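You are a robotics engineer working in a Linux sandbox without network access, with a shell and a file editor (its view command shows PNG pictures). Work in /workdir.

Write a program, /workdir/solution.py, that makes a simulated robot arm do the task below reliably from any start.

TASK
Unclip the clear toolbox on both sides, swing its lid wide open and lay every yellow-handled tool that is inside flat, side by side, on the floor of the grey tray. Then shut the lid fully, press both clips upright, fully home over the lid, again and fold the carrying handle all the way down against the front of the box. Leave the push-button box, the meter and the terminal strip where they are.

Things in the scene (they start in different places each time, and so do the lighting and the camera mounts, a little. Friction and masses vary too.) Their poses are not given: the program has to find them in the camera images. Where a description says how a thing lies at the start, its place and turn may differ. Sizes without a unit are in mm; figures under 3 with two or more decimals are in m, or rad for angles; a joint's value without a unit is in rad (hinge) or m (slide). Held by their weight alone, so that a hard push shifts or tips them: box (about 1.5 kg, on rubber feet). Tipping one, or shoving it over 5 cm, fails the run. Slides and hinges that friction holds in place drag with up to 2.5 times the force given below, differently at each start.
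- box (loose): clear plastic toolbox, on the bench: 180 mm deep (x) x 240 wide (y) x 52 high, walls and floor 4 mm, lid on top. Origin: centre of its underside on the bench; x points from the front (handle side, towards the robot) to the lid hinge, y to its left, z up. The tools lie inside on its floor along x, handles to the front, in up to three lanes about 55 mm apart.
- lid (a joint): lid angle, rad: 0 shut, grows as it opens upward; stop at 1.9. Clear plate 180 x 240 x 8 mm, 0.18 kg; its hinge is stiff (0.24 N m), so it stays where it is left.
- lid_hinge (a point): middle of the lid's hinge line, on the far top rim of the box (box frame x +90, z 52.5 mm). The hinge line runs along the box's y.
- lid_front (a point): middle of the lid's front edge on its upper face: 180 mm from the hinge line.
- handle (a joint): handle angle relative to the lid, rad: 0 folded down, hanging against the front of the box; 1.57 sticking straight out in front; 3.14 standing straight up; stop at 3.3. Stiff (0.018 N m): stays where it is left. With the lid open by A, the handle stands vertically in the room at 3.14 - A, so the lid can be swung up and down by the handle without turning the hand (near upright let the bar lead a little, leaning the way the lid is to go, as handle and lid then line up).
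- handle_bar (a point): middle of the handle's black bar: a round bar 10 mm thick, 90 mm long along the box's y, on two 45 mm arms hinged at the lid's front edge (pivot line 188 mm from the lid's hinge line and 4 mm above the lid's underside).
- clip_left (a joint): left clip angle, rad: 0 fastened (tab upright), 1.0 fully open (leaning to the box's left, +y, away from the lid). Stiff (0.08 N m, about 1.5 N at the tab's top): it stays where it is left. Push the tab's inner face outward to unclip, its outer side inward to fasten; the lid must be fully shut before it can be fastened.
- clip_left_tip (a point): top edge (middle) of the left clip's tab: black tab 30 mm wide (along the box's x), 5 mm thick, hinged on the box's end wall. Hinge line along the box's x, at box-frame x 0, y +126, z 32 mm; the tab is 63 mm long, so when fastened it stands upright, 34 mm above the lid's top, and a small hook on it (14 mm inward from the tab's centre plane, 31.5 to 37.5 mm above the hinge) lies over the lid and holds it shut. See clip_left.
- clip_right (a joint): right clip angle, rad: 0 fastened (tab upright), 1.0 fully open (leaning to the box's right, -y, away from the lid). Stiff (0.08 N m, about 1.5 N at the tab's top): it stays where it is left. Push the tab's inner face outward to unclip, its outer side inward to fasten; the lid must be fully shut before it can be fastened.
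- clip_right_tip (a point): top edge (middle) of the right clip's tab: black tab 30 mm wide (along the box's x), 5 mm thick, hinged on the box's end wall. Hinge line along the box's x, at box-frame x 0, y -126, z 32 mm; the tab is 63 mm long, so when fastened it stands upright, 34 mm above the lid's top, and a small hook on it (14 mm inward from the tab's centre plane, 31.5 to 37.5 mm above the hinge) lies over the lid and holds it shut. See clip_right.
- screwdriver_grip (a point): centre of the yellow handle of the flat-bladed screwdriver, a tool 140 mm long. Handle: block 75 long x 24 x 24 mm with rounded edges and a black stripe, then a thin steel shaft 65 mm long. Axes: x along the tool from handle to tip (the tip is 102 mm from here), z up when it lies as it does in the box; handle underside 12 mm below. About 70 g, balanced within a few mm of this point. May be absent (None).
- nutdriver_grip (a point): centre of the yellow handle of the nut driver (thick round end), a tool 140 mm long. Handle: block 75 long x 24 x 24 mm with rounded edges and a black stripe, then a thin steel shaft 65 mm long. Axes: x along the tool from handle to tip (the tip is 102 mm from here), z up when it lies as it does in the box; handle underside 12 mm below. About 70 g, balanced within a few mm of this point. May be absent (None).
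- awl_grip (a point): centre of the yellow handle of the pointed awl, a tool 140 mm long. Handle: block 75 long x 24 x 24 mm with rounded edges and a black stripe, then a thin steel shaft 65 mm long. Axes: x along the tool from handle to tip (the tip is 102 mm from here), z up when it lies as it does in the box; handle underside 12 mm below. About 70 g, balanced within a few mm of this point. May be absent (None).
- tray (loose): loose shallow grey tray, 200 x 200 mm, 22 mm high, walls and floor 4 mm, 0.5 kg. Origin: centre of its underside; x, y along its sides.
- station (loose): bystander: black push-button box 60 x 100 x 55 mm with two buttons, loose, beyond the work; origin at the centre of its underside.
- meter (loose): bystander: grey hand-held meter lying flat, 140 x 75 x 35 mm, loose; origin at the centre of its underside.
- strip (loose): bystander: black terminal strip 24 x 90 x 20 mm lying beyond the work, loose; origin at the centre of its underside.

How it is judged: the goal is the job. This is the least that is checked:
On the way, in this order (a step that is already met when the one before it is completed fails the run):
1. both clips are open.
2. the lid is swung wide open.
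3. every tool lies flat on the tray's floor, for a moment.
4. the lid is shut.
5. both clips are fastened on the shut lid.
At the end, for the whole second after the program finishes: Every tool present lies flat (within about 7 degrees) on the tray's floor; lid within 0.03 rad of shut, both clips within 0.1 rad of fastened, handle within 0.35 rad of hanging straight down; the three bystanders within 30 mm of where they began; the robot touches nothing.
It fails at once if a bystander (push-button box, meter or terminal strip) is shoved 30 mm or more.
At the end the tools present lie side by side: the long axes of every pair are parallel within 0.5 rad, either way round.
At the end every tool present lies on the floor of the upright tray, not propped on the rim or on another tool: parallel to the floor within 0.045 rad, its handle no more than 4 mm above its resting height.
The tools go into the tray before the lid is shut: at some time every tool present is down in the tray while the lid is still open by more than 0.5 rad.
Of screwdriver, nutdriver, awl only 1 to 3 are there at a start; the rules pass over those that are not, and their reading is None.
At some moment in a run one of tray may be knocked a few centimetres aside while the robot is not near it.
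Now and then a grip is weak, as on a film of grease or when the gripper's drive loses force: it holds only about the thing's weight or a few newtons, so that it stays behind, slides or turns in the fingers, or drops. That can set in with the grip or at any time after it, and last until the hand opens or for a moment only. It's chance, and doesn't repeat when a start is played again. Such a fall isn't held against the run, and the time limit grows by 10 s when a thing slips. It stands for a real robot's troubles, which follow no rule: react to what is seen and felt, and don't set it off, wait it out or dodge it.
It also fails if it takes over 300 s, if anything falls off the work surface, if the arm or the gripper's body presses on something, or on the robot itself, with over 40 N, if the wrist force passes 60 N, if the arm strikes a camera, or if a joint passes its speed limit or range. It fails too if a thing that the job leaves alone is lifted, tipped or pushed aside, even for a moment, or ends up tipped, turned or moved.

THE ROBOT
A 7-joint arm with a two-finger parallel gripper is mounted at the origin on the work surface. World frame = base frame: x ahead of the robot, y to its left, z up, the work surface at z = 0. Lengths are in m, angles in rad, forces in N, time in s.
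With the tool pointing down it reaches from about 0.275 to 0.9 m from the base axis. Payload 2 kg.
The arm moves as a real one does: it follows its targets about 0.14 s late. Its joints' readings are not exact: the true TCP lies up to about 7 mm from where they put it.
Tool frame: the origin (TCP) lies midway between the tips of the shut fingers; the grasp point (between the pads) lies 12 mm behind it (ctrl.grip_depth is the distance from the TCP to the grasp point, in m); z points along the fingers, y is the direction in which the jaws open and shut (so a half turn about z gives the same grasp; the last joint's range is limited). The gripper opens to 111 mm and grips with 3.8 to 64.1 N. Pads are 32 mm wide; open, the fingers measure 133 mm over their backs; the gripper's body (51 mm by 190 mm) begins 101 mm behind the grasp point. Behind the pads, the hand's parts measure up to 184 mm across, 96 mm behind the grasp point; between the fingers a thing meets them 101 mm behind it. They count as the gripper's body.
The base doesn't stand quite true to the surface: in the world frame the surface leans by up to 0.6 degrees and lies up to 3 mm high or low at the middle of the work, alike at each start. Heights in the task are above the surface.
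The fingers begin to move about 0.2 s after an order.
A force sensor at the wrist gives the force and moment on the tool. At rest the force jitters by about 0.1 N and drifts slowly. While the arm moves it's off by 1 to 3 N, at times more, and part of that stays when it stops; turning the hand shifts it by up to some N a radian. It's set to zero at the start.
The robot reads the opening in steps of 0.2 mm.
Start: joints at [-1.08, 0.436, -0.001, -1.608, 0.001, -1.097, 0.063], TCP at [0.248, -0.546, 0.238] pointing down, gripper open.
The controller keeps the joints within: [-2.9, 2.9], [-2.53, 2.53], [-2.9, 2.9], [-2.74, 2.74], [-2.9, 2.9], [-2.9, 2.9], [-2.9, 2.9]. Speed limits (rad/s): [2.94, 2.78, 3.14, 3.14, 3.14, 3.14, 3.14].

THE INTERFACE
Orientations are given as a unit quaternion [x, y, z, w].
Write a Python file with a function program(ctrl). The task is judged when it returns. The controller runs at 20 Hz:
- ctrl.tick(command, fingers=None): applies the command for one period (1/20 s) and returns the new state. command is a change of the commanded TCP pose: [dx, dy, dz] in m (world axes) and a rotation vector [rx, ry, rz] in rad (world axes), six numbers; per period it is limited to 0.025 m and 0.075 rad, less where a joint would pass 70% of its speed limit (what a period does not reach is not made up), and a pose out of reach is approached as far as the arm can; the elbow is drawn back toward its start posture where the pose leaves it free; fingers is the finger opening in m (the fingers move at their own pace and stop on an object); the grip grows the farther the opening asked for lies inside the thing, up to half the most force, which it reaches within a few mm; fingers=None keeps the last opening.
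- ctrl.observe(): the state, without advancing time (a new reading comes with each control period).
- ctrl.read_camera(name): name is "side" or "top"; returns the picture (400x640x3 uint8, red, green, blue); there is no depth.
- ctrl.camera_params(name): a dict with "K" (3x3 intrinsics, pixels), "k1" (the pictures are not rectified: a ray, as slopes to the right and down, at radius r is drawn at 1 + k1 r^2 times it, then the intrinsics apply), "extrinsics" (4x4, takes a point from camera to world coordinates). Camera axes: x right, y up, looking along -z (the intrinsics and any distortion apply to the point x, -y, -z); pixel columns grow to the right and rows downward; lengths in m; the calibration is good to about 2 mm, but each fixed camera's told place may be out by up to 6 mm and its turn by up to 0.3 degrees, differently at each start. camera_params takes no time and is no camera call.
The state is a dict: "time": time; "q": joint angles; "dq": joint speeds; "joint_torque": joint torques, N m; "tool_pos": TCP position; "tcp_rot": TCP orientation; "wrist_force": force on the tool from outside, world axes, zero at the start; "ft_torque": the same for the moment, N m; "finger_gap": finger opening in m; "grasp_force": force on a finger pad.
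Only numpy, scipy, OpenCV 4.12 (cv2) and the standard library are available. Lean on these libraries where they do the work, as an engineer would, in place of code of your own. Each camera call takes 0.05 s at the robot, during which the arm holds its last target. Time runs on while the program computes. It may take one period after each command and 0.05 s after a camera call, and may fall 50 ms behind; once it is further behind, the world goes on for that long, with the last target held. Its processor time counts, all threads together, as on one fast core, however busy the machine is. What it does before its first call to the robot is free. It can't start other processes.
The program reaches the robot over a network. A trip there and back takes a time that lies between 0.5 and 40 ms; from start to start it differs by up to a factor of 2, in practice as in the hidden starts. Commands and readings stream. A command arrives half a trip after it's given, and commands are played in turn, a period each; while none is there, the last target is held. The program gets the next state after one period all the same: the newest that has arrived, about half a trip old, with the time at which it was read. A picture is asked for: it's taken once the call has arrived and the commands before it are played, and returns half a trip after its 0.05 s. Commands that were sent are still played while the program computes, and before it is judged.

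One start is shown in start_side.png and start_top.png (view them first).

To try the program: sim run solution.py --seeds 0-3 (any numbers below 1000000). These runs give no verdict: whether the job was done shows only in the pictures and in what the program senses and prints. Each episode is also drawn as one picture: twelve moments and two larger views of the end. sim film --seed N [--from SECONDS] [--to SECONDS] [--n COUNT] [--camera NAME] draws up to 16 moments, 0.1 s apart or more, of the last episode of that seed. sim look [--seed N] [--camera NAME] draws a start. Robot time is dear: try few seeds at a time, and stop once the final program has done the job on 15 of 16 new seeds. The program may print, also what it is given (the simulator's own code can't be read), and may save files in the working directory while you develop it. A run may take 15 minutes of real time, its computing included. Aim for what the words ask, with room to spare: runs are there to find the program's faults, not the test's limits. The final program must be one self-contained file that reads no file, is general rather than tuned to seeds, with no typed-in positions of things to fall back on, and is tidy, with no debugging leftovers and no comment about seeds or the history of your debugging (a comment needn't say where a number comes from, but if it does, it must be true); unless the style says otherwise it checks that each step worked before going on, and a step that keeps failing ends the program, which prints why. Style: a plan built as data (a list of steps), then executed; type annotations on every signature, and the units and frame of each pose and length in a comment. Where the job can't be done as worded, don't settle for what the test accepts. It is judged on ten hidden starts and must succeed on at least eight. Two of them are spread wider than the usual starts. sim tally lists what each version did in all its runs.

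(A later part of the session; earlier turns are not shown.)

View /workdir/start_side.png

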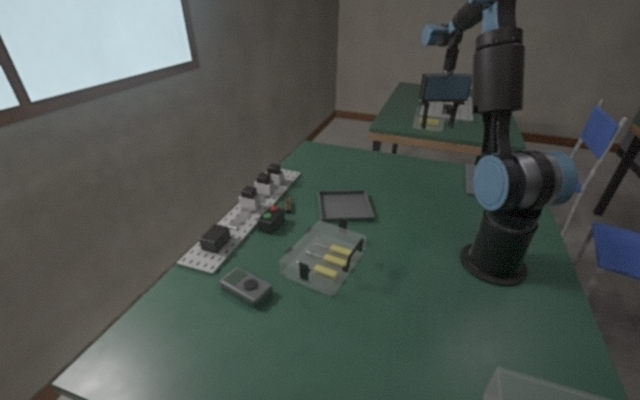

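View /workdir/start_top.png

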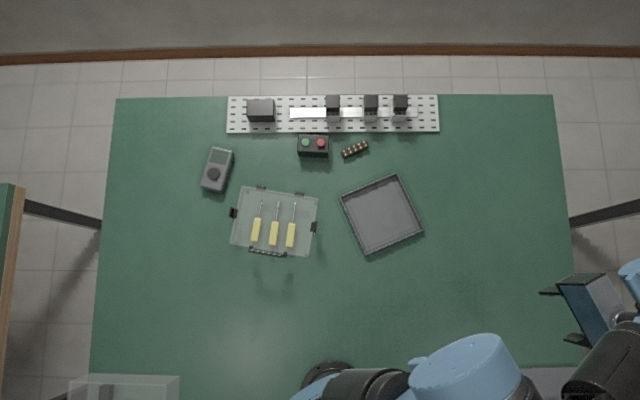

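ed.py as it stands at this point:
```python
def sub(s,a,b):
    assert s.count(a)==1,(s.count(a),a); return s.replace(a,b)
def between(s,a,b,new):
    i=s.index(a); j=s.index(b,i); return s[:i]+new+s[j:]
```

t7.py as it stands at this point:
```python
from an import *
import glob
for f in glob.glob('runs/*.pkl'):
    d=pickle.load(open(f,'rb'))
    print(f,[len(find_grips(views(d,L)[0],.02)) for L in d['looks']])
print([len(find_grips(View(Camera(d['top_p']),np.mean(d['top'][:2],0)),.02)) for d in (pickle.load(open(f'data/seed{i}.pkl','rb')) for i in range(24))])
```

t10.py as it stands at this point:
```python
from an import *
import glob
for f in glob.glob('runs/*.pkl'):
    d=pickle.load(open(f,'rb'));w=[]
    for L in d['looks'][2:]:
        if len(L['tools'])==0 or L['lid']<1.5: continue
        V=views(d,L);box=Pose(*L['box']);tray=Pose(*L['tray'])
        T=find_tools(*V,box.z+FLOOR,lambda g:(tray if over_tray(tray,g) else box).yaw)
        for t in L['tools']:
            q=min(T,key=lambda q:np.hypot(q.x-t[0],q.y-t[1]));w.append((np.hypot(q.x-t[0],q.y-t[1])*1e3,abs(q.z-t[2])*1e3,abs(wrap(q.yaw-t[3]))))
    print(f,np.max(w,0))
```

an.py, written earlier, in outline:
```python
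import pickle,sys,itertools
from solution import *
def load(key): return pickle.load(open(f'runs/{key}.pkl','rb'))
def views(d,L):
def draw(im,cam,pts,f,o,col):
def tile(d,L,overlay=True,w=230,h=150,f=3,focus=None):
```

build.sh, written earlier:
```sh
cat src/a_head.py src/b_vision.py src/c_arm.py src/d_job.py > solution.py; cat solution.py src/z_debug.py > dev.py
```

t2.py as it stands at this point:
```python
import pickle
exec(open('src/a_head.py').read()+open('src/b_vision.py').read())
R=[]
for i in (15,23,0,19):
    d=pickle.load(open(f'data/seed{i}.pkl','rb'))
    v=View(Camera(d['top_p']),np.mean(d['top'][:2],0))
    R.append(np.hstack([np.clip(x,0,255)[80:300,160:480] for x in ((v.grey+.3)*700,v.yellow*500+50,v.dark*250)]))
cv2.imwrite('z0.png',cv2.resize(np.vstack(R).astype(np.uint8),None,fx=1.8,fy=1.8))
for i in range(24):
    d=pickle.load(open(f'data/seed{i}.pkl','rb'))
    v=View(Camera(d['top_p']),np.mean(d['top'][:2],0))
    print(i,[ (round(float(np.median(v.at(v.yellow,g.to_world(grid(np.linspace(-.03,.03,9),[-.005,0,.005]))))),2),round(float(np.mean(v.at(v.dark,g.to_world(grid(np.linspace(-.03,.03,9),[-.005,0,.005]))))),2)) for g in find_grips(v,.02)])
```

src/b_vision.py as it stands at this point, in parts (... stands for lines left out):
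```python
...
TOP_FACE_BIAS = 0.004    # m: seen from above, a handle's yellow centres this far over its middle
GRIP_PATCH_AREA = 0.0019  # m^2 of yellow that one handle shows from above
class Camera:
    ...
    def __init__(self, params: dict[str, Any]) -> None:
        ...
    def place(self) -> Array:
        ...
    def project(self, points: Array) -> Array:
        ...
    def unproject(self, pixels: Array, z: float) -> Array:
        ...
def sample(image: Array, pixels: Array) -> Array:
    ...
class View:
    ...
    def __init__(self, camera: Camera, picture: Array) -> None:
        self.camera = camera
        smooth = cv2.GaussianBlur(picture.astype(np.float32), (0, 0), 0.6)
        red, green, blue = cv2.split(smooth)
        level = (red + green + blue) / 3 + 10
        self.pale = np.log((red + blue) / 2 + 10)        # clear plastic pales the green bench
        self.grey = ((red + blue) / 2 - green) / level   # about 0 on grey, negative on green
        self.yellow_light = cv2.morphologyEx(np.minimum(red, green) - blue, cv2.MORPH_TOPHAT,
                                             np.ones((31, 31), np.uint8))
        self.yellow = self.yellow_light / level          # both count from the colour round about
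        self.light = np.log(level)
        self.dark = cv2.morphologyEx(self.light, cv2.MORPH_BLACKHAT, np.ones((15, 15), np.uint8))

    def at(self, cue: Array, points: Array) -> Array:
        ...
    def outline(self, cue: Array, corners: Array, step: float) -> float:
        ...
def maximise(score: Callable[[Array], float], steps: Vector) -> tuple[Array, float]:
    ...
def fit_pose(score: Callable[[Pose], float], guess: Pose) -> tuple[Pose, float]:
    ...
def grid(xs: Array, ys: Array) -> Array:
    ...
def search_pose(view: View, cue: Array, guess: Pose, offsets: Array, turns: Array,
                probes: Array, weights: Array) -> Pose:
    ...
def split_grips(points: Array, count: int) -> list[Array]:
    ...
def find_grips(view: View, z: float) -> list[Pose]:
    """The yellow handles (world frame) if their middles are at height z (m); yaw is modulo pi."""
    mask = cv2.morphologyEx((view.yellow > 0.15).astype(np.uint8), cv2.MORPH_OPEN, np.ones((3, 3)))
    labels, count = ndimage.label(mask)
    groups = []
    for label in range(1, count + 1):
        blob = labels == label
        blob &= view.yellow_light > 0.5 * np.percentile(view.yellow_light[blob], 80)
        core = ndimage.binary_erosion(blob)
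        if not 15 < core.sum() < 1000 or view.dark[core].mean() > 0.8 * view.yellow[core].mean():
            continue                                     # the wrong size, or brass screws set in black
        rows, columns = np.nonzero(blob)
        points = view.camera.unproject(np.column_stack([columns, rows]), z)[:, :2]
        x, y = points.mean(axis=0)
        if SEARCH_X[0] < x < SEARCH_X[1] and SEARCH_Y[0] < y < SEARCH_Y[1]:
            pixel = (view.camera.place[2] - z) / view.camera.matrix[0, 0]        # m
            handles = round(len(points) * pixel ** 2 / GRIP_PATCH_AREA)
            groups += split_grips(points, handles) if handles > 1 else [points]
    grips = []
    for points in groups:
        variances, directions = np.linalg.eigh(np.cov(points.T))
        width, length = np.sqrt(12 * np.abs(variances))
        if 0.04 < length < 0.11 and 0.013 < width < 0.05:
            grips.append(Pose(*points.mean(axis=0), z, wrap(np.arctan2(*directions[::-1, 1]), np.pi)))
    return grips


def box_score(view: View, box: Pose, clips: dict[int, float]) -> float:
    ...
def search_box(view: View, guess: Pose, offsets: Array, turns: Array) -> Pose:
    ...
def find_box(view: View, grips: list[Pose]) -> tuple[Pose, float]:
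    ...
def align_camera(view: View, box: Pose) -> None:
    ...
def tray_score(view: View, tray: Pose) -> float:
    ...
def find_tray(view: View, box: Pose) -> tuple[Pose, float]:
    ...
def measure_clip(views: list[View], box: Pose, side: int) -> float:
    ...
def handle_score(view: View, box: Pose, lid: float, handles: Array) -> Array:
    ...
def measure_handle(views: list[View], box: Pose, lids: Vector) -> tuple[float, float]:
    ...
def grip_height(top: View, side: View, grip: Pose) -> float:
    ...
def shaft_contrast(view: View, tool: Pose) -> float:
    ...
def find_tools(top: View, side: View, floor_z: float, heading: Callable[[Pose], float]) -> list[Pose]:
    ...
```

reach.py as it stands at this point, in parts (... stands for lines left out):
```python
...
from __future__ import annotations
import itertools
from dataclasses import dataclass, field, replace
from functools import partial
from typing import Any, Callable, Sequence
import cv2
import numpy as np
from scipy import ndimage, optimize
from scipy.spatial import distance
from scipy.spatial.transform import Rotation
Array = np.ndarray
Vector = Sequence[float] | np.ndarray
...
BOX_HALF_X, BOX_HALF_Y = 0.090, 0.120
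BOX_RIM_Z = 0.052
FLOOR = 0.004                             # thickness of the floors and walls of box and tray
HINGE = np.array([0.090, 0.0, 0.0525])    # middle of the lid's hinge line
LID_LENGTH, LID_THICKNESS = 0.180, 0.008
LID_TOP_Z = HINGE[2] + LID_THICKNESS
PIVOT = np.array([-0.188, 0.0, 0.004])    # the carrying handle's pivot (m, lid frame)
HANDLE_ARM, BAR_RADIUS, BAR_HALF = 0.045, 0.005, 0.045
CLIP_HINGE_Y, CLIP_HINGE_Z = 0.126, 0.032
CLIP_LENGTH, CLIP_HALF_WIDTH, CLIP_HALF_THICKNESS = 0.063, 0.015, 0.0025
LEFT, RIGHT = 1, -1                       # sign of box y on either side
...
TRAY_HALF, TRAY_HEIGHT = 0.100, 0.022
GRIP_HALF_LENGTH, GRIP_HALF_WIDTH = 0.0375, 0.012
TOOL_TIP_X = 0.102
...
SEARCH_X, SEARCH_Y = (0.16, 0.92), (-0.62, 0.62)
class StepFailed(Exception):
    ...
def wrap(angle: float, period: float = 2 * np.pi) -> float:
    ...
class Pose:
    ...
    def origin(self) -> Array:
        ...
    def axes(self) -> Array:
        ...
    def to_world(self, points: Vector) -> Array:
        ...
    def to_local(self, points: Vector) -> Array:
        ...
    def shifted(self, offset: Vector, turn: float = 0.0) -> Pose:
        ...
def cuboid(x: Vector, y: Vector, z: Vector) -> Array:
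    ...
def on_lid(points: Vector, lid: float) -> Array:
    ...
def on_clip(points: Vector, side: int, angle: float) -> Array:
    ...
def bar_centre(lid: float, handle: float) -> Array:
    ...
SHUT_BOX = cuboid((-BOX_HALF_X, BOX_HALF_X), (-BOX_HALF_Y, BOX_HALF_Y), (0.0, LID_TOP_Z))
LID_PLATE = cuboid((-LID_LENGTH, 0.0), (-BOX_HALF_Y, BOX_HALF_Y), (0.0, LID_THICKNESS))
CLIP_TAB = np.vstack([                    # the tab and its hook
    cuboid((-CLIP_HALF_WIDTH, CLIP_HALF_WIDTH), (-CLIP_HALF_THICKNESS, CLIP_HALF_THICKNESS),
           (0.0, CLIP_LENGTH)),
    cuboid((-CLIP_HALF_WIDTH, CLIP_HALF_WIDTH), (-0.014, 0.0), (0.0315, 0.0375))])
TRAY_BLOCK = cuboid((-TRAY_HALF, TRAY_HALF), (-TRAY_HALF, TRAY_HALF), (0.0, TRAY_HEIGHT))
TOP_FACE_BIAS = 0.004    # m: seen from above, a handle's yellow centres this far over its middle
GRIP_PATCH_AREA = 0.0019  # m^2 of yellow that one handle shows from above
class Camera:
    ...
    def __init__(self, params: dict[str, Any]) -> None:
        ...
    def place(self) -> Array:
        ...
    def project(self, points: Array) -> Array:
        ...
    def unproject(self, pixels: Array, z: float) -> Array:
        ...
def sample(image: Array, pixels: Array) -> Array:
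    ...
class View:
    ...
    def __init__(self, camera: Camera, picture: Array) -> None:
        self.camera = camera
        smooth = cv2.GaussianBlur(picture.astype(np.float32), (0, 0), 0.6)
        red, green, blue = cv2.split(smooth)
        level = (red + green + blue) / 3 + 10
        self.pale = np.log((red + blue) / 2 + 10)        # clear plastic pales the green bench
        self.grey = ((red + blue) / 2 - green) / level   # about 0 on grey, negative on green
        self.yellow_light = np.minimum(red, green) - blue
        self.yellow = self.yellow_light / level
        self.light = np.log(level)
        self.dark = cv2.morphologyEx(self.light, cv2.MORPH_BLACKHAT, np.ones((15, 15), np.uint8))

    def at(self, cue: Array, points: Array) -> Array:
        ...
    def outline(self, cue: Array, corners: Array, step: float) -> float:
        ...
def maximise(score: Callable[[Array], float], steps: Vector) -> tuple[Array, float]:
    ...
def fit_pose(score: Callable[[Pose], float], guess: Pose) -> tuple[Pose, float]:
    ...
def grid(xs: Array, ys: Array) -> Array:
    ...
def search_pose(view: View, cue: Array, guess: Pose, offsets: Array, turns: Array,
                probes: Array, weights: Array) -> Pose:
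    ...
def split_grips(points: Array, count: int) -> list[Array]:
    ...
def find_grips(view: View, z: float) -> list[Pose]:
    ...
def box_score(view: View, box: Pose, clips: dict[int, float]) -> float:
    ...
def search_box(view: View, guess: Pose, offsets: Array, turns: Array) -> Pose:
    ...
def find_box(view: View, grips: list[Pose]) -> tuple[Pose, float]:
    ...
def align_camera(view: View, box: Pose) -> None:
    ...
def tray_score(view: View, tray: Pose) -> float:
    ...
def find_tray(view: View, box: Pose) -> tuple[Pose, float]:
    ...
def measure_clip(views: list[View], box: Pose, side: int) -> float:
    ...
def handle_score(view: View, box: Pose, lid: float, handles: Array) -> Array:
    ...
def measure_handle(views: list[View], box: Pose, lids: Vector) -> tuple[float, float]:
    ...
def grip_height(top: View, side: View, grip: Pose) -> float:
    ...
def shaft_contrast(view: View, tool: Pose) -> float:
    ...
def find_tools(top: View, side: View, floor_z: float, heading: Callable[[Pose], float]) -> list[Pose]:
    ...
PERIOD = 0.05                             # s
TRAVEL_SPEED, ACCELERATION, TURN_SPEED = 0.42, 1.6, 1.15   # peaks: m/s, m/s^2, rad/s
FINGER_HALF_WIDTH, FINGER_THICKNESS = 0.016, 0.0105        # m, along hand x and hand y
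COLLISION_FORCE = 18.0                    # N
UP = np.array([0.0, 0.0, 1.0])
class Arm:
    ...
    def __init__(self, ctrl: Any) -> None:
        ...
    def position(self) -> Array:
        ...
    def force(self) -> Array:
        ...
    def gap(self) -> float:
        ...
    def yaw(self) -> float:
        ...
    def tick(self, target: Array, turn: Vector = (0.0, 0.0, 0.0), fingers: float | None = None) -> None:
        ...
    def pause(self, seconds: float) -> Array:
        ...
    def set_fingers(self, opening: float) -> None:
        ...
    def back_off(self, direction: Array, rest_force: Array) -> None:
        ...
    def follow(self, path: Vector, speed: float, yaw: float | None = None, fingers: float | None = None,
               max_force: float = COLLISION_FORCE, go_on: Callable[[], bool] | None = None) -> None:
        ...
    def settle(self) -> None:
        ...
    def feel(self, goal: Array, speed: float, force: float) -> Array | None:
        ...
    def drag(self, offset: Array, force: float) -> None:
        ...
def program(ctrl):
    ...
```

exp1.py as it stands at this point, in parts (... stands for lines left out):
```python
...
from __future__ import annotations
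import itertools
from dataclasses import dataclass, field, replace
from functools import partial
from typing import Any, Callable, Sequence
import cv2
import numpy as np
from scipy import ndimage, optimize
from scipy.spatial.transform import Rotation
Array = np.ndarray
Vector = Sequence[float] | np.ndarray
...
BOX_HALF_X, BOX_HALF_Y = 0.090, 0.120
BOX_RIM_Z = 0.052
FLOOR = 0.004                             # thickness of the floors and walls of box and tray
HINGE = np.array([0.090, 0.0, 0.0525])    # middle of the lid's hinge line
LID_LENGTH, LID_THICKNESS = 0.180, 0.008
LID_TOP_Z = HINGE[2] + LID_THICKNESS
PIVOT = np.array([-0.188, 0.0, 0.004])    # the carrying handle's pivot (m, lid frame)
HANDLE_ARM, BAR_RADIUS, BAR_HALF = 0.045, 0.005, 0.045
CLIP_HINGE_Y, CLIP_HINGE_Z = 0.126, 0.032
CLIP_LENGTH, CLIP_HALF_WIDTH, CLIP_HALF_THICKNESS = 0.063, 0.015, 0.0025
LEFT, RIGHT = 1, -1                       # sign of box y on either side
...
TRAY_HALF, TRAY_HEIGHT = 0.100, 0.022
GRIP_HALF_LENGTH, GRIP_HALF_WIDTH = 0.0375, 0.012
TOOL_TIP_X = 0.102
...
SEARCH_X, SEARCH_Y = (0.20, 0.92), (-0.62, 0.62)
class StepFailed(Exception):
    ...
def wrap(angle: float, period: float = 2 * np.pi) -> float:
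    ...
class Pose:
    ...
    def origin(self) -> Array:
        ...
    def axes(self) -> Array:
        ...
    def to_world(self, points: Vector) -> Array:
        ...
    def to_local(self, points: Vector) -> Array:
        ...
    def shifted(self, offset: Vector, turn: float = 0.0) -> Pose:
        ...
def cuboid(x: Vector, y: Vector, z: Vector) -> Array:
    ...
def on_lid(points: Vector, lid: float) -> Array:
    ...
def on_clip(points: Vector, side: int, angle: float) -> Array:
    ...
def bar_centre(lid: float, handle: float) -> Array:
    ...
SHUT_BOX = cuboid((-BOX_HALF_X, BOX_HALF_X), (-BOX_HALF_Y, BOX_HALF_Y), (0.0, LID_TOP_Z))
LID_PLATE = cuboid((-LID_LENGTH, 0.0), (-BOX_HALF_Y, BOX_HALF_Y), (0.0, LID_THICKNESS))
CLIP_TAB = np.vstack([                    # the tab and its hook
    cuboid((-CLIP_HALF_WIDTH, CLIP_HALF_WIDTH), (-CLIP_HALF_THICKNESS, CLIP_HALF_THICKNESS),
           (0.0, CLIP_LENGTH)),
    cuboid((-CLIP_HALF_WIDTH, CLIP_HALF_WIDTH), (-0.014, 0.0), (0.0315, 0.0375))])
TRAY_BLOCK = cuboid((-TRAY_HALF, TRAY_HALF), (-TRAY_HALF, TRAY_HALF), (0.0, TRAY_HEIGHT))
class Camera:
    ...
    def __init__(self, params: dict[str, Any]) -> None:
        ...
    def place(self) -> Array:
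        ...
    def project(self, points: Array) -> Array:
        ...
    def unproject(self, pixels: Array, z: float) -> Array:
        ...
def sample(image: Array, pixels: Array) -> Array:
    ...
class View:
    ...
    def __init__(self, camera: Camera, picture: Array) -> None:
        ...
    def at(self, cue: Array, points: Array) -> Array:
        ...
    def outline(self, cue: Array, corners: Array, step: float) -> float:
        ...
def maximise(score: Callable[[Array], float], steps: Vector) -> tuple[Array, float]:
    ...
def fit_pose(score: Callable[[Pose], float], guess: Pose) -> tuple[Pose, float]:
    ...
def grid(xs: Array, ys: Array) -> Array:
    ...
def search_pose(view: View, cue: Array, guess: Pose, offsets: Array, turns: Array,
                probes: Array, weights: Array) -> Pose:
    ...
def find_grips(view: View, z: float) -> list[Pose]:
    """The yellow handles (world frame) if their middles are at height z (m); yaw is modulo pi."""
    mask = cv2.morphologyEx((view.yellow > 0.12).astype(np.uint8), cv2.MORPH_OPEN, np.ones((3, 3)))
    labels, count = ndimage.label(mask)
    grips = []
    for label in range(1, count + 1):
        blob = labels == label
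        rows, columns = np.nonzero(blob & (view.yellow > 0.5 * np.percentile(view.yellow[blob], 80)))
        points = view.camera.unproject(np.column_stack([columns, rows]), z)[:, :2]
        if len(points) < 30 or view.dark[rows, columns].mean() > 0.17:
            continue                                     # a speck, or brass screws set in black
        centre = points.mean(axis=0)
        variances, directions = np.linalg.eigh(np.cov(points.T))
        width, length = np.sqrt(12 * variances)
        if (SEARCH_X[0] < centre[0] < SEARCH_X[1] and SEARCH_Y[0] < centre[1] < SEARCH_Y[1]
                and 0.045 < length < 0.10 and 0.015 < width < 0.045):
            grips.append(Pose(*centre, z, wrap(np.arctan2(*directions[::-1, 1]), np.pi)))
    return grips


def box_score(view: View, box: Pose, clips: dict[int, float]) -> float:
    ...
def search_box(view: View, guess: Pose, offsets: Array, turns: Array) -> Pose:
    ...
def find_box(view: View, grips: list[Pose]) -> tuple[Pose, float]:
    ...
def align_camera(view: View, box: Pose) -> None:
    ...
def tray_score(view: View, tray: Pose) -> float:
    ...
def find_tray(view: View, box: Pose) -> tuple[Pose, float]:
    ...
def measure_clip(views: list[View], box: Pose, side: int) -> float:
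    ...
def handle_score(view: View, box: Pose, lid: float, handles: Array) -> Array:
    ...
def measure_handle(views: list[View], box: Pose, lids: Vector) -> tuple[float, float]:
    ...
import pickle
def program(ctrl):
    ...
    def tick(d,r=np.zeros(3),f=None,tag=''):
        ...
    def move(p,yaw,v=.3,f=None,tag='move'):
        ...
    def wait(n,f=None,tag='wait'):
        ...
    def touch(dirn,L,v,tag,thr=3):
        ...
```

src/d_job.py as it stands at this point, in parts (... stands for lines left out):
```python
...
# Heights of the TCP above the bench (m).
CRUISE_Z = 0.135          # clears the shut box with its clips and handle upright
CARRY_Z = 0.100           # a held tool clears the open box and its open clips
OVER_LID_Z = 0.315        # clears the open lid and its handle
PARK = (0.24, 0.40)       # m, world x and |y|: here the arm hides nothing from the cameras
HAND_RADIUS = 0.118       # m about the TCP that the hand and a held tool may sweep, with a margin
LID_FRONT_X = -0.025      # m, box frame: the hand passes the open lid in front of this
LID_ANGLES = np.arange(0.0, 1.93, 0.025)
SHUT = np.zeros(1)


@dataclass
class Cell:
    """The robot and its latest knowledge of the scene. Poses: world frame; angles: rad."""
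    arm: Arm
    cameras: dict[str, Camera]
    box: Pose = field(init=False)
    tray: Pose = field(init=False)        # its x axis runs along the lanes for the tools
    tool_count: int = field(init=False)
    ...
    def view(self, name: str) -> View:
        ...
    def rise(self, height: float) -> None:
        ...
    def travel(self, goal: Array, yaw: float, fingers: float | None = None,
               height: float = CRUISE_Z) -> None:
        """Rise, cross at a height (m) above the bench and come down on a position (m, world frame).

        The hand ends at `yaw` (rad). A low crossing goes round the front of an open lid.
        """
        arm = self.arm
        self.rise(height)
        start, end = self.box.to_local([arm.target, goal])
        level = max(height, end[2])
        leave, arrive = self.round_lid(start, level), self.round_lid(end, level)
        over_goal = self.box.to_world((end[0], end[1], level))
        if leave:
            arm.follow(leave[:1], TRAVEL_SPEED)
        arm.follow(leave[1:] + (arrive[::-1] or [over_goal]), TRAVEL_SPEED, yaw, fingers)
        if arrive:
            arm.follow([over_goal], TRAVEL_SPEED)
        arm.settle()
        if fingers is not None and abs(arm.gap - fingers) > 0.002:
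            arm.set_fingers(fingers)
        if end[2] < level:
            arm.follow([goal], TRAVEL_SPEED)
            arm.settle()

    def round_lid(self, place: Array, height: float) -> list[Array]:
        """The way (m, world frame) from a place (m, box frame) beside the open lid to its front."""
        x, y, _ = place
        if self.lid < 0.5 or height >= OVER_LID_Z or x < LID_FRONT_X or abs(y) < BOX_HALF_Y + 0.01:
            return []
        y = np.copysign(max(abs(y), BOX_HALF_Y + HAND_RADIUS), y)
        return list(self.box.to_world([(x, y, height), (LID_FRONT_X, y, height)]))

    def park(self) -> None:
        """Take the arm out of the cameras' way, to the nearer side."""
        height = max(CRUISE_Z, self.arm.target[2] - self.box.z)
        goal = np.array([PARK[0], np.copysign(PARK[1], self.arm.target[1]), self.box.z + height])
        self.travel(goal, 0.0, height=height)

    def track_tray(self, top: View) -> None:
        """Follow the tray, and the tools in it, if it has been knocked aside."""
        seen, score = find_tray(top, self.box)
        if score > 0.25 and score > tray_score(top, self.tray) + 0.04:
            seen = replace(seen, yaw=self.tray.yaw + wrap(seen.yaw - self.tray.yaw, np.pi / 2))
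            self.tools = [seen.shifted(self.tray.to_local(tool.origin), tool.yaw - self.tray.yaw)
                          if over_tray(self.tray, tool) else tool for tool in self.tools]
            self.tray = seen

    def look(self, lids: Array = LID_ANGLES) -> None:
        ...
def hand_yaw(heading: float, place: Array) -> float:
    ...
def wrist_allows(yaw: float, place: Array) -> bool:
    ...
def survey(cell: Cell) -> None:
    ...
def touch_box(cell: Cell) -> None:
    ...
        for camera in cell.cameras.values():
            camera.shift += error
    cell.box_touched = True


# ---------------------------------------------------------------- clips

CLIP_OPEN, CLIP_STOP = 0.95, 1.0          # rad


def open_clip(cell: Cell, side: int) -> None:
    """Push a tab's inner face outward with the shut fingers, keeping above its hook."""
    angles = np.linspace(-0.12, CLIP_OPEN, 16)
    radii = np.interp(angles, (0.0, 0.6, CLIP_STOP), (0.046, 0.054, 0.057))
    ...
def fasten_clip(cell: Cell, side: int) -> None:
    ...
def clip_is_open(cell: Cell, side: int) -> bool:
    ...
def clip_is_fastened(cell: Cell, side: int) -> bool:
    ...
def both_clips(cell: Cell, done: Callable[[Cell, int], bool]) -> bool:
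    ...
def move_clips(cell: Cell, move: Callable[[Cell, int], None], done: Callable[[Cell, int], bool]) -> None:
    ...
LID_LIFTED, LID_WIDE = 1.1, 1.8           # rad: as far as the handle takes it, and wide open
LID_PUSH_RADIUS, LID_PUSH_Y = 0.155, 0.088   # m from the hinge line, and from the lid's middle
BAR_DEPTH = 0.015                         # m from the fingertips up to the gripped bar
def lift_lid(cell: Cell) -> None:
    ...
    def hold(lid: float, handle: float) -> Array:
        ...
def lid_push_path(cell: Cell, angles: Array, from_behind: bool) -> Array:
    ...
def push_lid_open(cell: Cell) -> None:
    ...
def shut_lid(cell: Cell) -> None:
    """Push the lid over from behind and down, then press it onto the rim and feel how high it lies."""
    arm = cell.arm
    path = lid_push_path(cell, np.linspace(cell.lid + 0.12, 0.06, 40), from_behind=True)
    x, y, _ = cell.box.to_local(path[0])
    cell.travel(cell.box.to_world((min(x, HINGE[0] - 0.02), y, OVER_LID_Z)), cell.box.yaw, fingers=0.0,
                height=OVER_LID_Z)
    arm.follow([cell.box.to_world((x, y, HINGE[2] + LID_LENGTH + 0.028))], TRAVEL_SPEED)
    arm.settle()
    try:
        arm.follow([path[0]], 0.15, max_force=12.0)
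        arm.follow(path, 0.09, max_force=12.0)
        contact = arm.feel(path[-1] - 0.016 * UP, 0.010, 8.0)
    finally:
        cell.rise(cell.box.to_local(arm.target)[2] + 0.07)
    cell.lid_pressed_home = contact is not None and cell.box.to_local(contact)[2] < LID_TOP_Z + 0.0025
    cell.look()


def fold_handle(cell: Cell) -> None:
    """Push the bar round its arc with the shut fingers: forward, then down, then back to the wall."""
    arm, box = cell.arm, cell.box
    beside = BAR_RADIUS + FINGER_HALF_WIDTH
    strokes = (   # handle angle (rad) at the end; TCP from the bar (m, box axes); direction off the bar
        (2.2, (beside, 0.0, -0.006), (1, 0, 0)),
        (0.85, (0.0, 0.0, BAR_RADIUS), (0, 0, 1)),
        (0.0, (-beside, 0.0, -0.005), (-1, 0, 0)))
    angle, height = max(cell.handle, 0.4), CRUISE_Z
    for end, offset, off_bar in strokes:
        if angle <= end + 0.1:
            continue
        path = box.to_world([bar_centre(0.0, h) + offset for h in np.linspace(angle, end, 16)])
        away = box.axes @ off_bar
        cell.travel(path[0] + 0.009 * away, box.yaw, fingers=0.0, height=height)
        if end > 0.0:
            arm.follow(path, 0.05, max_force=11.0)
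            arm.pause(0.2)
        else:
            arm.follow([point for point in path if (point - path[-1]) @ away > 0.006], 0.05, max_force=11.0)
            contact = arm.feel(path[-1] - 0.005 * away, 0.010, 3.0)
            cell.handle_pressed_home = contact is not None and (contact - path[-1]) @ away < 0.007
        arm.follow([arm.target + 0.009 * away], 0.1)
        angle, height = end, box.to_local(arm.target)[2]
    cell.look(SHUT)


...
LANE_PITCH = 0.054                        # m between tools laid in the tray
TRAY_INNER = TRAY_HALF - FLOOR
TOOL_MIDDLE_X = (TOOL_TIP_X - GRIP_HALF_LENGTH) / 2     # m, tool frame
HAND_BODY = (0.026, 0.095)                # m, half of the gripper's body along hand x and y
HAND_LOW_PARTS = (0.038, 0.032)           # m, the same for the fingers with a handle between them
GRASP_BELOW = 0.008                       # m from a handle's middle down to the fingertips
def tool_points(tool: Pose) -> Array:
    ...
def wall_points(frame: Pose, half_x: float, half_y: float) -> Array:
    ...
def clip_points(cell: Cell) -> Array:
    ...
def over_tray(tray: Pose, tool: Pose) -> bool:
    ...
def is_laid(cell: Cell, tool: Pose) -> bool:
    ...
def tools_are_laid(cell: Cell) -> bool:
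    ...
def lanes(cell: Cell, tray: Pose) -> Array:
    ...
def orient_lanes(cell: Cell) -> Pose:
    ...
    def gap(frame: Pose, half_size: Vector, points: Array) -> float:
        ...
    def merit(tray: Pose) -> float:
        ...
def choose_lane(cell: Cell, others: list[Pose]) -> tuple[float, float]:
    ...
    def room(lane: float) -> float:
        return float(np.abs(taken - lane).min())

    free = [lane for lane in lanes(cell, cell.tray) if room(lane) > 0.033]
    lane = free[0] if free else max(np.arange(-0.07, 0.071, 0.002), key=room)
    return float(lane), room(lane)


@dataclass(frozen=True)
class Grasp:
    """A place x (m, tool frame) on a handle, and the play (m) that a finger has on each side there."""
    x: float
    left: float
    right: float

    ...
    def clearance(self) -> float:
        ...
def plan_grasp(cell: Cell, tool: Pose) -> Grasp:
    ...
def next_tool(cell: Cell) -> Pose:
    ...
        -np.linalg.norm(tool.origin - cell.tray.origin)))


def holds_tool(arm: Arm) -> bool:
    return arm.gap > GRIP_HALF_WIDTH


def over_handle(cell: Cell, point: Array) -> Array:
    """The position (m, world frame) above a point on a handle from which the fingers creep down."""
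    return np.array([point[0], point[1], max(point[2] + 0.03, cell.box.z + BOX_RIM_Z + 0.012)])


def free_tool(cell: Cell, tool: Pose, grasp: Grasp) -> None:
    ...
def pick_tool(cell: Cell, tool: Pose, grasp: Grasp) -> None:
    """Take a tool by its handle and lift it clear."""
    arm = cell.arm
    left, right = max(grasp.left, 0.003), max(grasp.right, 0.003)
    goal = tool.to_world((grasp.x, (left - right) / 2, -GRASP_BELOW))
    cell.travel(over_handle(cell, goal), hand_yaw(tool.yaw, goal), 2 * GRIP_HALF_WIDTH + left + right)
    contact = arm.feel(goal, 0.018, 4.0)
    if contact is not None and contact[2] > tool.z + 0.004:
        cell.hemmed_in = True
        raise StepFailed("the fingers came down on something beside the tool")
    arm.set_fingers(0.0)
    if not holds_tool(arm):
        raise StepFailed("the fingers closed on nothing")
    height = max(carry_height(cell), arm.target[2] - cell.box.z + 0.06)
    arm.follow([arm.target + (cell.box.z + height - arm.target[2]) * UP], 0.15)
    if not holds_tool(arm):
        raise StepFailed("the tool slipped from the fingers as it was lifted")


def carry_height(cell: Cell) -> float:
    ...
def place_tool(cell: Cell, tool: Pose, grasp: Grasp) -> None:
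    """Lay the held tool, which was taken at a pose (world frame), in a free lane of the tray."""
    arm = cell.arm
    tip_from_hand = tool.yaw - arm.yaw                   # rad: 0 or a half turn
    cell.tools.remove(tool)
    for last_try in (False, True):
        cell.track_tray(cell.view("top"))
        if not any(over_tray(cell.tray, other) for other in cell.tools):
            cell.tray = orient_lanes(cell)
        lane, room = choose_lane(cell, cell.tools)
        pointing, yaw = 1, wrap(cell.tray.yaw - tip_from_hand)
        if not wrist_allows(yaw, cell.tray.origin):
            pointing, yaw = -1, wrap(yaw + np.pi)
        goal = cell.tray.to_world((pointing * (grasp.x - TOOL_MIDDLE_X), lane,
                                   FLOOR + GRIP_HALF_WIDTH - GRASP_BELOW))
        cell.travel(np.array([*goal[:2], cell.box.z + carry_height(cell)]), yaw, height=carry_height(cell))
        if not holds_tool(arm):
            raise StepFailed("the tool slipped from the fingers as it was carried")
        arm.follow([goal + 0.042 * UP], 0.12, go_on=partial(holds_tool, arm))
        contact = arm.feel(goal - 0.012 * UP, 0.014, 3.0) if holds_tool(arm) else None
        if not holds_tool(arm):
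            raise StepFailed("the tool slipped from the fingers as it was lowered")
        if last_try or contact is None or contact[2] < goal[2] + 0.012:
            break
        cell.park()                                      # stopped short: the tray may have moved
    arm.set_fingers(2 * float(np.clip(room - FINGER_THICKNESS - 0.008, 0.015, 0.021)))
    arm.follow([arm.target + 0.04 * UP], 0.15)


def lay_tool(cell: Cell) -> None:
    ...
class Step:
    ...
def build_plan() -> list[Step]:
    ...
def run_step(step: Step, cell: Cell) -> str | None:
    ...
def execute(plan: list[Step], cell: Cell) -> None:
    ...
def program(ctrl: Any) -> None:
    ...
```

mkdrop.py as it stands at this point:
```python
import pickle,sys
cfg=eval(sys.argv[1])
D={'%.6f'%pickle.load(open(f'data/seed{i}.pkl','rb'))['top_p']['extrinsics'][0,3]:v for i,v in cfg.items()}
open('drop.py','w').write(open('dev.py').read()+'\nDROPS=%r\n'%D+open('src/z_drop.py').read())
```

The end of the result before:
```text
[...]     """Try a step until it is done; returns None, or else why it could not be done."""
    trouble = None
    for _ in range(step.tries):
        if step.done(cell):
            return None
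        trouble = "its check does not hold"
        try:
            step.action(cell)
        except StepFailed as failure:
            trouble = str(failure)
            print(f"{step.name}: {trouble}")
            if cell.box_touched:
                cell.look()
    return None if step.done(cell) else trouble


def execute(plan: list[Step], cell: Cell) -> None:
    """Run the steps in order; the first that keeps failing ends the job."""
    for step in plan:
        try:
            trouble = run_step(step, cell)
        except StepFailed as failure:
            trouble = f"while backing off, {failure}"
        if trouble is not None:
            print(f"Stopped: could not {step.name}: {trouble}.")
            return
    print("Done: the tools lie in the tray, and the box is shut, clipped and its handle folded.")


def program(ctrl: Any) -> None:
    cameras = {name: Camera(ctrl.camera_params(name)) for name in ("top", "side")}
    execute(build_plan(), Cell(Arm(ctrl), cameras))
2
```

```bash
cd /workdir; python3 - <<'E'
from ed import *
s=open('src/b_vision.py').read()
s=between(s,"        self.yellow_light = cv2","        self.light =","""        self.yellow_light = np.minimum(red, green) - blue
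        self.yellow = self.yellow_light / level
""")
s=sub(s,"(view.yellow > 0.15)","(view.yellow > 0.12)")
open('src/b_vision.py','w').write(s)

s=open('src/d_job.py').read()
s=between(s,"    try:\n        arm.follow([path[0]], 0.15","def fold_handle",'''    try:
        arm.follow([path[0]], 0.15, max_force=12.0)
        arm.follow(path, 0.09, max_force=12.0)
        contact = arm.feel(path[-1] - 0.016 * UP, 0.010, 8.0)
        cell.lid_pressed_home = contact is not None and contact[2] < cell.box.z + LID_TOP_Z + 0.0025
    finally:
        cell.rise(CRUISE_Z if cell.lid_pressed_home else OVER_LID_Z)
    cell.look()


''')
s=between(s,"    for last_try in","    arm.set_fingers(2 * float",'''    cell.track_tray(cell.view("top"))
    if not any(over_tray(cell.tray, other) for other in cell.tools):
        cell.tray = orient_lanes(cell)
    lane, room = choose_lane(cell, cell.tools)
    pointing, yaw = 1, wrap(cell.tray.yaw - tip_from_hand)
    if not wrist_allows(yaw, cell.tray.origin):
        pointing, yaw = -1, wrap(yaw + np.pi)
    goal = cell.tray.to_world((pointing * (grasp.x - TOOL_MIDDLE_X), lane,
                               FLOOR + GRIP_HALF_WIDTH - GRASP_BELOW))
    height = carry_height(cell)
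    cell.travel(np.array([goal[0], goal[1], cell.box.z + height]), yaw, height=height)
    check_grip(arm, "carried")
    arm.follow([goal + 0.042 * UP], 0.12, go_on=partial(holds_tool, arm))
    check_grip(arm, "lowered")
    arm.feel(goal - 0.012 * UP, 0.014, 3.0)
    check_grip(arm, "set down")
''')
s=sub(s,"""    if not holds_tool(arm):
        raise StepFailed("the tool slipped from the fingers as it was lifted")
""","""    check_grip(arm, "lifted")
""")
s=sub(s,"def over_handle(",'''def check_grip(arm: Arm, stage: str) -> None:
    if not holds_tool(arm):
        raise StepFailed(f"the tool slipped from the fingers as it was {stage}")


def over_handle(''')
s=sub(s,"CLIP_OPEN, CLIP_STOP = 0.95","CLIP_OPEN, CLIP_STOP = 0.97")
s=between(s,"    def park(","    def track_tray",'''    def park(self) -> None:
        """Take the arm out of the cameras' way, to the nearer side unless the tray lies there."""
        side = -self.tray.y if self.tray.x < PARK[0] + 0.12 else self.arm.target[1]
        height = max(CRUISE_Z, self.arm.target[2] - self.box.z)
        self.travel(np.array([PARK[0], np.copysign(PARK[1], side), self.box.z + height]), 0.0, height=height)

''')
s=sub(s,"""        arm.follow(leave[1:] + (arrive[::-1] or [over_goal]), TRAVEL_SPEED, yaw, fingers)
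""","""        arm.follow(round_base([arm.target] + leave[1:] + (arrive[::-1] or [over_goal])),
                   TRAVEL_SPEED, yaw, fingers)
""")
s=sub(s,"@dataclass\nclass Cell:",'''def round_base(path: list[Array]) -> Array:
    """A path (m, world frame) with the same ends that bends outward where it nears the robot's base."""
    points = np.vstack([np.linspace(start, end, 12) for start, end in zip(path, path[1:])])
    radii = np.linalg.norm(points[:, :2], axis=1)
    least = min(BASE_CLEARANCE, radii[0], radii[-1])
    points[:, :2] *= np.maximum(least / radii, 1.0)[:, None]
    return points


@dataclass
class Cell:''')
s=sub(s,"LID_ANGLES = np.arange(0.0, 1.93, 0.025)\nSHUT = np.zeros(1)\n","""BASE_CLEARANCE = 0.34     # m from the base axis that a crossing keeps
LID_ANGLES = np.arange(0.0, 1.93, 0.025)  # rad: every angle the lid may have
SHUT = np.zeros(1)                        # rad: the only one while it is known to be shut
""")
open('src/d_job.py','w').write(s)
E
sh build.sh; python3 t7.py; python3 t10.py; python3 - <<'E'
from an import *
r=[]
for i in range(24):
    d=pickle.load(open(f'data/seed{i}.pkl','rb'));v=View(Camera(d['top_p']),np.mean(d['top'][:2],0))
    b,_=find_box(v,find_grips(v,.02));t,_=find_tray(v,b)
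    r.append((v.at(v.yellow,t.origin[None])[0],v.at(v.grey,t.origin[None])[0]))
print(np.min(r,0),np.max(r,0))
E
python3 mkdrop.py "{8:dict(bar=[0.10],tool=[('by',0.0),None,('by',0.0),None,('by',-0.02)]),20:dict(bar=[],tool=[('by',0.075),None,('td',0.27),None,('td',0.22)])}"; time sim run drop.py --seeds 8,20
```

```text
runs/0.336068.pkl [2, 2, 2, 2, 2, 2, 2, 2, 2, 2]
runs/0.349289.pkl [3, 3, 3, 3, 3, 3, 3, 3, 3, 3, 3]
runs/0.325291.pkl [2, 2, 2, 2, 2, 2, 2, 2, 2, 2, 2, 2, 2, 2, 2]
runs/0.348148.pkl [3, 3, 3, 3, 3, 3, 3, 3, 3, 3, 3]
runs/0.340078.pkl [3, 3, 3, 3, 3, 3, 3, 3, 3, 3, 3, 3, 3, 3, 3]
runs/0.359747.pkl [1, 1, 1, 1, 1, 1, 1, 1, 1]
runs/0.360375.pkl [3, 3, 3, 3, 3, 3, 3, 3, 3, 3, 3]
runs/0.332947.pkl [3, 3, 3, 3, 3, 3, 3, 3, 3, 3, 3, 3, 3, 3, 3]
runs/0.328611.pkl [2, 2, 2, 2, 2, 2, 2, 2, 2, 2, 2, 2]
[2, 2, 3, 1, 2, 1, 2, 2, 3, 1, 1, 2, 3, 2, 1, 2, 2, 2, 3, 1, 3, 3, 3, 2]
runs/0.336068.pkl [0. 0. 0.]
runs/0.349289.pkl [0. 0. 0.]
runs/0.325291.pkl [2.12 0.   0.03]
runs/0.348148.pkl [0. 0. 0.]
runs/0.340078.pkl [0. 0. 0.]
runs/0.359747.pkl [0. 0. 0.]
runs/0.360375.pkl [0. 0. 0.]
runs/0.332947.pkl [0. 0. 0.]
runs/0.328611.pkl [0.96 0.   0.01]
[-0.04 -0.02] [0.01 0.01]
seed 8: ran (162.52 s, 8.02 s of it while the program computed)
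  peaks (forces smoothed over 0.04 s; joint_speed as a share of its limit): {'wrist_N': 30.7, 'joint_speed': 0.56}
  printed:
    key 0.360533
      0.0 box (532 262 0 0.31) tray (460 -95 0 1.04) lid 0.00 h 2.92 clips 0.02 0.05 
      18.9 box (535 260 2 0.31) tray (463 -96 2 1.04) lid 0.00 h 2.92 clips 0.02 0.05 
      shift [ 3.01  -1.263  1.784]
      27.6 box (535 260 2 0.31) tray (463 -96 2 1.04) lid 0.00 h 2.92 clips 1.00 0.95 B(-33 -57 16 -0.03) B(-38 2 16 -0.04) B(-31 53 16 0.05)
      INJECT lift_lid [-0.097 -0.     0.103]
      36.1 box (535 260 2 0.31) tray (496 -41 2 1.04) lid 0.23 h 2.92 clips 1.00 0.92 B(-33 -57 16 -0.03) B(-39 2 16 -0.04) B(-33 53 16 0.05)
      45.2 box (535 260 2 0.31) tray (496 -41 2 1.04) lid 1.05 h 2.32 clips 1.00 0.92 B(-33 -57 16 -0.03) B(-39 2 16 -0.04) B(-32 53 16 0.06)
      51.8 box (535 260 2 0.31) tray (496 -41 2 1.04) lid 1.80 h 2.48 clips 1.00 0.92 B(-33 -57 16 -0.02) B(-39 2 16 -0.04) B(-32 53 16 0.05)
      INJECT place_tool [-0.032 -0.058  0.09 ]
    lay the tools in the tray: the tool slipped from the fingers as it was carried
      62.8 box (535 260 2 0.31) tray (496 -41 2 1.04) lid 1.80 h 2.48 clips 1.00 0.95 B(-48 -41 16 -0.32) B(-38 3 16 -0.05) B(-32 53 16 0.05)
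      80.6 box (535 260 2 0.31) tray (496 -41 2 1.04) lid 1.80 h 2.48 clips 1.00 0.95 T(-30 -56 16 -0.00) B(-39 2 16 -0.04) B(-32 53 16 0.05)
      INJECT place_tool [-0.038 -0.001  0.09 ]
    lay the tools in the tray: the tool slipped from the fingers as it was carried
      93.1 box (535 260 2 0.31) tray (496 -41 2 1.04) lid 1.80 h 2.48 clips 1.00 0.95 T(-31 -56 16 0.00) B(-48 32 16 0.04) B(-33 59 16 0.06)
      105.7 box (535 260 2 0.31) tray (496 -41 2 1.04) lid 1.80 h 2.48 clips 1.00 0.95 T(-31 -56 16 -0.00) B(-49 32 16 0.02) B(-31 74 16 -0.07)
    lay the tools in the tray: the tool slipped from the fingers as it was lifted
      114.7 box (535 260 2 0.31) tray (496 -41 2 1.04) lid 1.80 h 2.48 clips 1.00 0.95 T(-31 -56 16 0.00) B(-31 73 16 -0.06) B(-48 26 16 0.03)
      131.1 box (535 260 2 0.31) tray (496 -41 2 1.04) lid 1.80 h 2.48 clips 1.00 0.95 T(-30 -56 16 0.00) B(-31 73 16 -0.06) T(-33 -2 16 0.00)
      INJECT place_tool [-0.064  0.005  0.098]
    lay the tools in the tray: the tool slipped from the fingers as it was carried
      143.8 box (535 260 2 0.31) tray (496 -41 2 1.04) lid 1.80 h 2.48 clips 1.00 0.95 T(-31 -56 16 0.00) T(-33 -2 16 0.01) B(-172 -48 16 -0.06)
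      160.3 box (535 260 2 0.31) tray (496 -41 2 1.04) lid 1.80 h 2.48 clips 1.00 0.95 T(-31 -56 16 -0.00) T(-33 -2 16 0.00) T(-28 52 16 -0.00)
    Done: the tools lie in the tray, and the box is shut, clipped and its handle folded.
      feels: place_tool [-106.8 -329.7    9.7]; free_tool [-33.4  58.6  27.9]; place_tool [-152.  -297.7    9.7]; place_tool [-188.3 -257.7   13.2]
seed 20: ran (119.15 s, 7.13 s of it while the program computed)
  peaks (forces smoothed over 0.04 s; joint_speed as a share of its limit): {'wrist_N': 12.88, 'joint_speed': 0.54}
  printed:
    key 0.361029
      0.0 box (549 -295 0 0.20) tray (468 171 0 -0.55) lid 0.00 h 3.08 clips 0.10 -0.00 
      17.2 box (550 -293 5 0.20) tray (469 173 5 -0.55) lid 0.00 h 3.08 clips 0.10 -0.00 
      shift [0.209 2.027 5.476]
      26.2 box (550 -293 5 0.20) tray (469 173 5 -0.55) lid 0.00 h 3.08 clips 1.00 1.02 B(-33 -56 16 -0.01) B(-38 -5 16 0.04) B(-40 53 16 0.01)
      36.2 box (550 -293 5 0.20) tray (469 173 5 -0.55) lid 1.10 h 2.16 clips 1.00 1.02 B(-34 -56 16 -0.03) B(-39 -6 16 0.02) B(-41 53 16 0.00)
      42.4 box (550 -293 5 0.20) tray (469 173 5 -0.55) lid 1.80 h 2.32 clips 1.00 1.02 B(-34 -56 16 -0.02) B(-40 -6 16 0.05) B(-43 60 43 0.01)
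    lay the tools in the tray: the fingers closed on nothing
      49.6 box (550 -293 5 0.20) tray (469 173 5 -0.55) lid 1.80 h 2.32 clips 1.00 1.02 B(-35 -56 16 -0.02) B(-41 -6 16 0.04) B(-43 60 43 0.00)
    lay the tools in the tray: the fingers closed on nothing
      57.2 box (550 -293 5 0.20) tray (469 173 5 -0.55) lid 1.80 h 2.32 clips 0.97 1.02 B(-35 -56 16 -0.02) B(-41 -6 16 0.04) B(-44 60 43 0.00)
    lay the tools in the tray: the fingers closed on nothing
      64.6 box (550 -293 5 0.20) tray (469 173 5 -0.55) lid 1.80 h 2.32 clips 0.97 1.02 B(-35 -56 16 -0.02) B(-41 -6 16 0.04) B(-43 60 43 -0.00)
    lay the tools in the tray: the fingers closed on nothing
      72.1 box (550 -293 5 0.20) tray (469 173 5 -0.55) lid 1.80 h 2.32 clips 0.97 1.02 B(-35 -56 16 -0.02) B(-41 -6 16 0.04) B(-44 60 43 0.00)
    lay the tools in the tray: the fingers closed on nothing
      79.5 box (550 -293 5 0.20) tray (469 173 5 -0.55) lid 1.80 h 2.32 clips 1.00 1.02 B(-35 -56 16 -0.02) B(-41 -6 16 0.04) B(-43 60 43 0.00)
    lay the tools in the tray: the fingers closed on nothing
      87.0 box (550 -293 5 0.20) tray (469 173 5 -0.55) lid 1.80 h 2.32 clips 0.97 1.02 B(-35 -56 16 -0.02) B(-41 -6 16 0.04) B(-43 60 43 -0.00)
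    lay the tools in the tray: the fingers closed on nothing
      94.5 box (550 -293 5 0.20) tray (469 173 5 -0.55) lid 1.80 h 2.32 clips 0.97 1.02 B(-35 -56 16 -0.02) B(-41 -6 16 0.04) B(-43 60 43 0.00)
    lay the tools in the tray: the fingers closed on nothing
      102.0 box (550 -293 5 0.20) tray (469 173 5 -0.55) lid 1.80 h 2.32 clips 0.97 1.02 B(-35 -56 16 -0.02) B(-41 -6 16 0.04) B(-43 60 43 0.00)
    lay the tools in the tray: the fingers closed on nothing
      109.5 box (550 -293 5 0.20) tray (469 173 5 -0.55) lid 1.80 h 2.32 clips 0.97 1.02 B(-35 -56 16 -0.02) B(-41 -6 16 0.04) B(-43 60 43 -0.00)
    lay the tools in the tray: the fingers closed on nothing
      117.0 box (550 -293 5 0.20) tray (469 173 5 -0.55) lid 1.80 h 2.32 clips 0.97 1.02 B(-35 -56 16 -0.02) B(-41 -6 16 0.04) B(-43 60 43 0.00)
    Stopped: could not lay the tools in the tray: the fingers closed on nothing.
      feels: 
seed 8 drawn, picture: /workdir/pics/film_40_8.png
seed 20 drawn, picture: /workdir/pics/film_40_20.png
2 run

real	1m41.292s
user	0m0.015s
sys	0m0.015s
```

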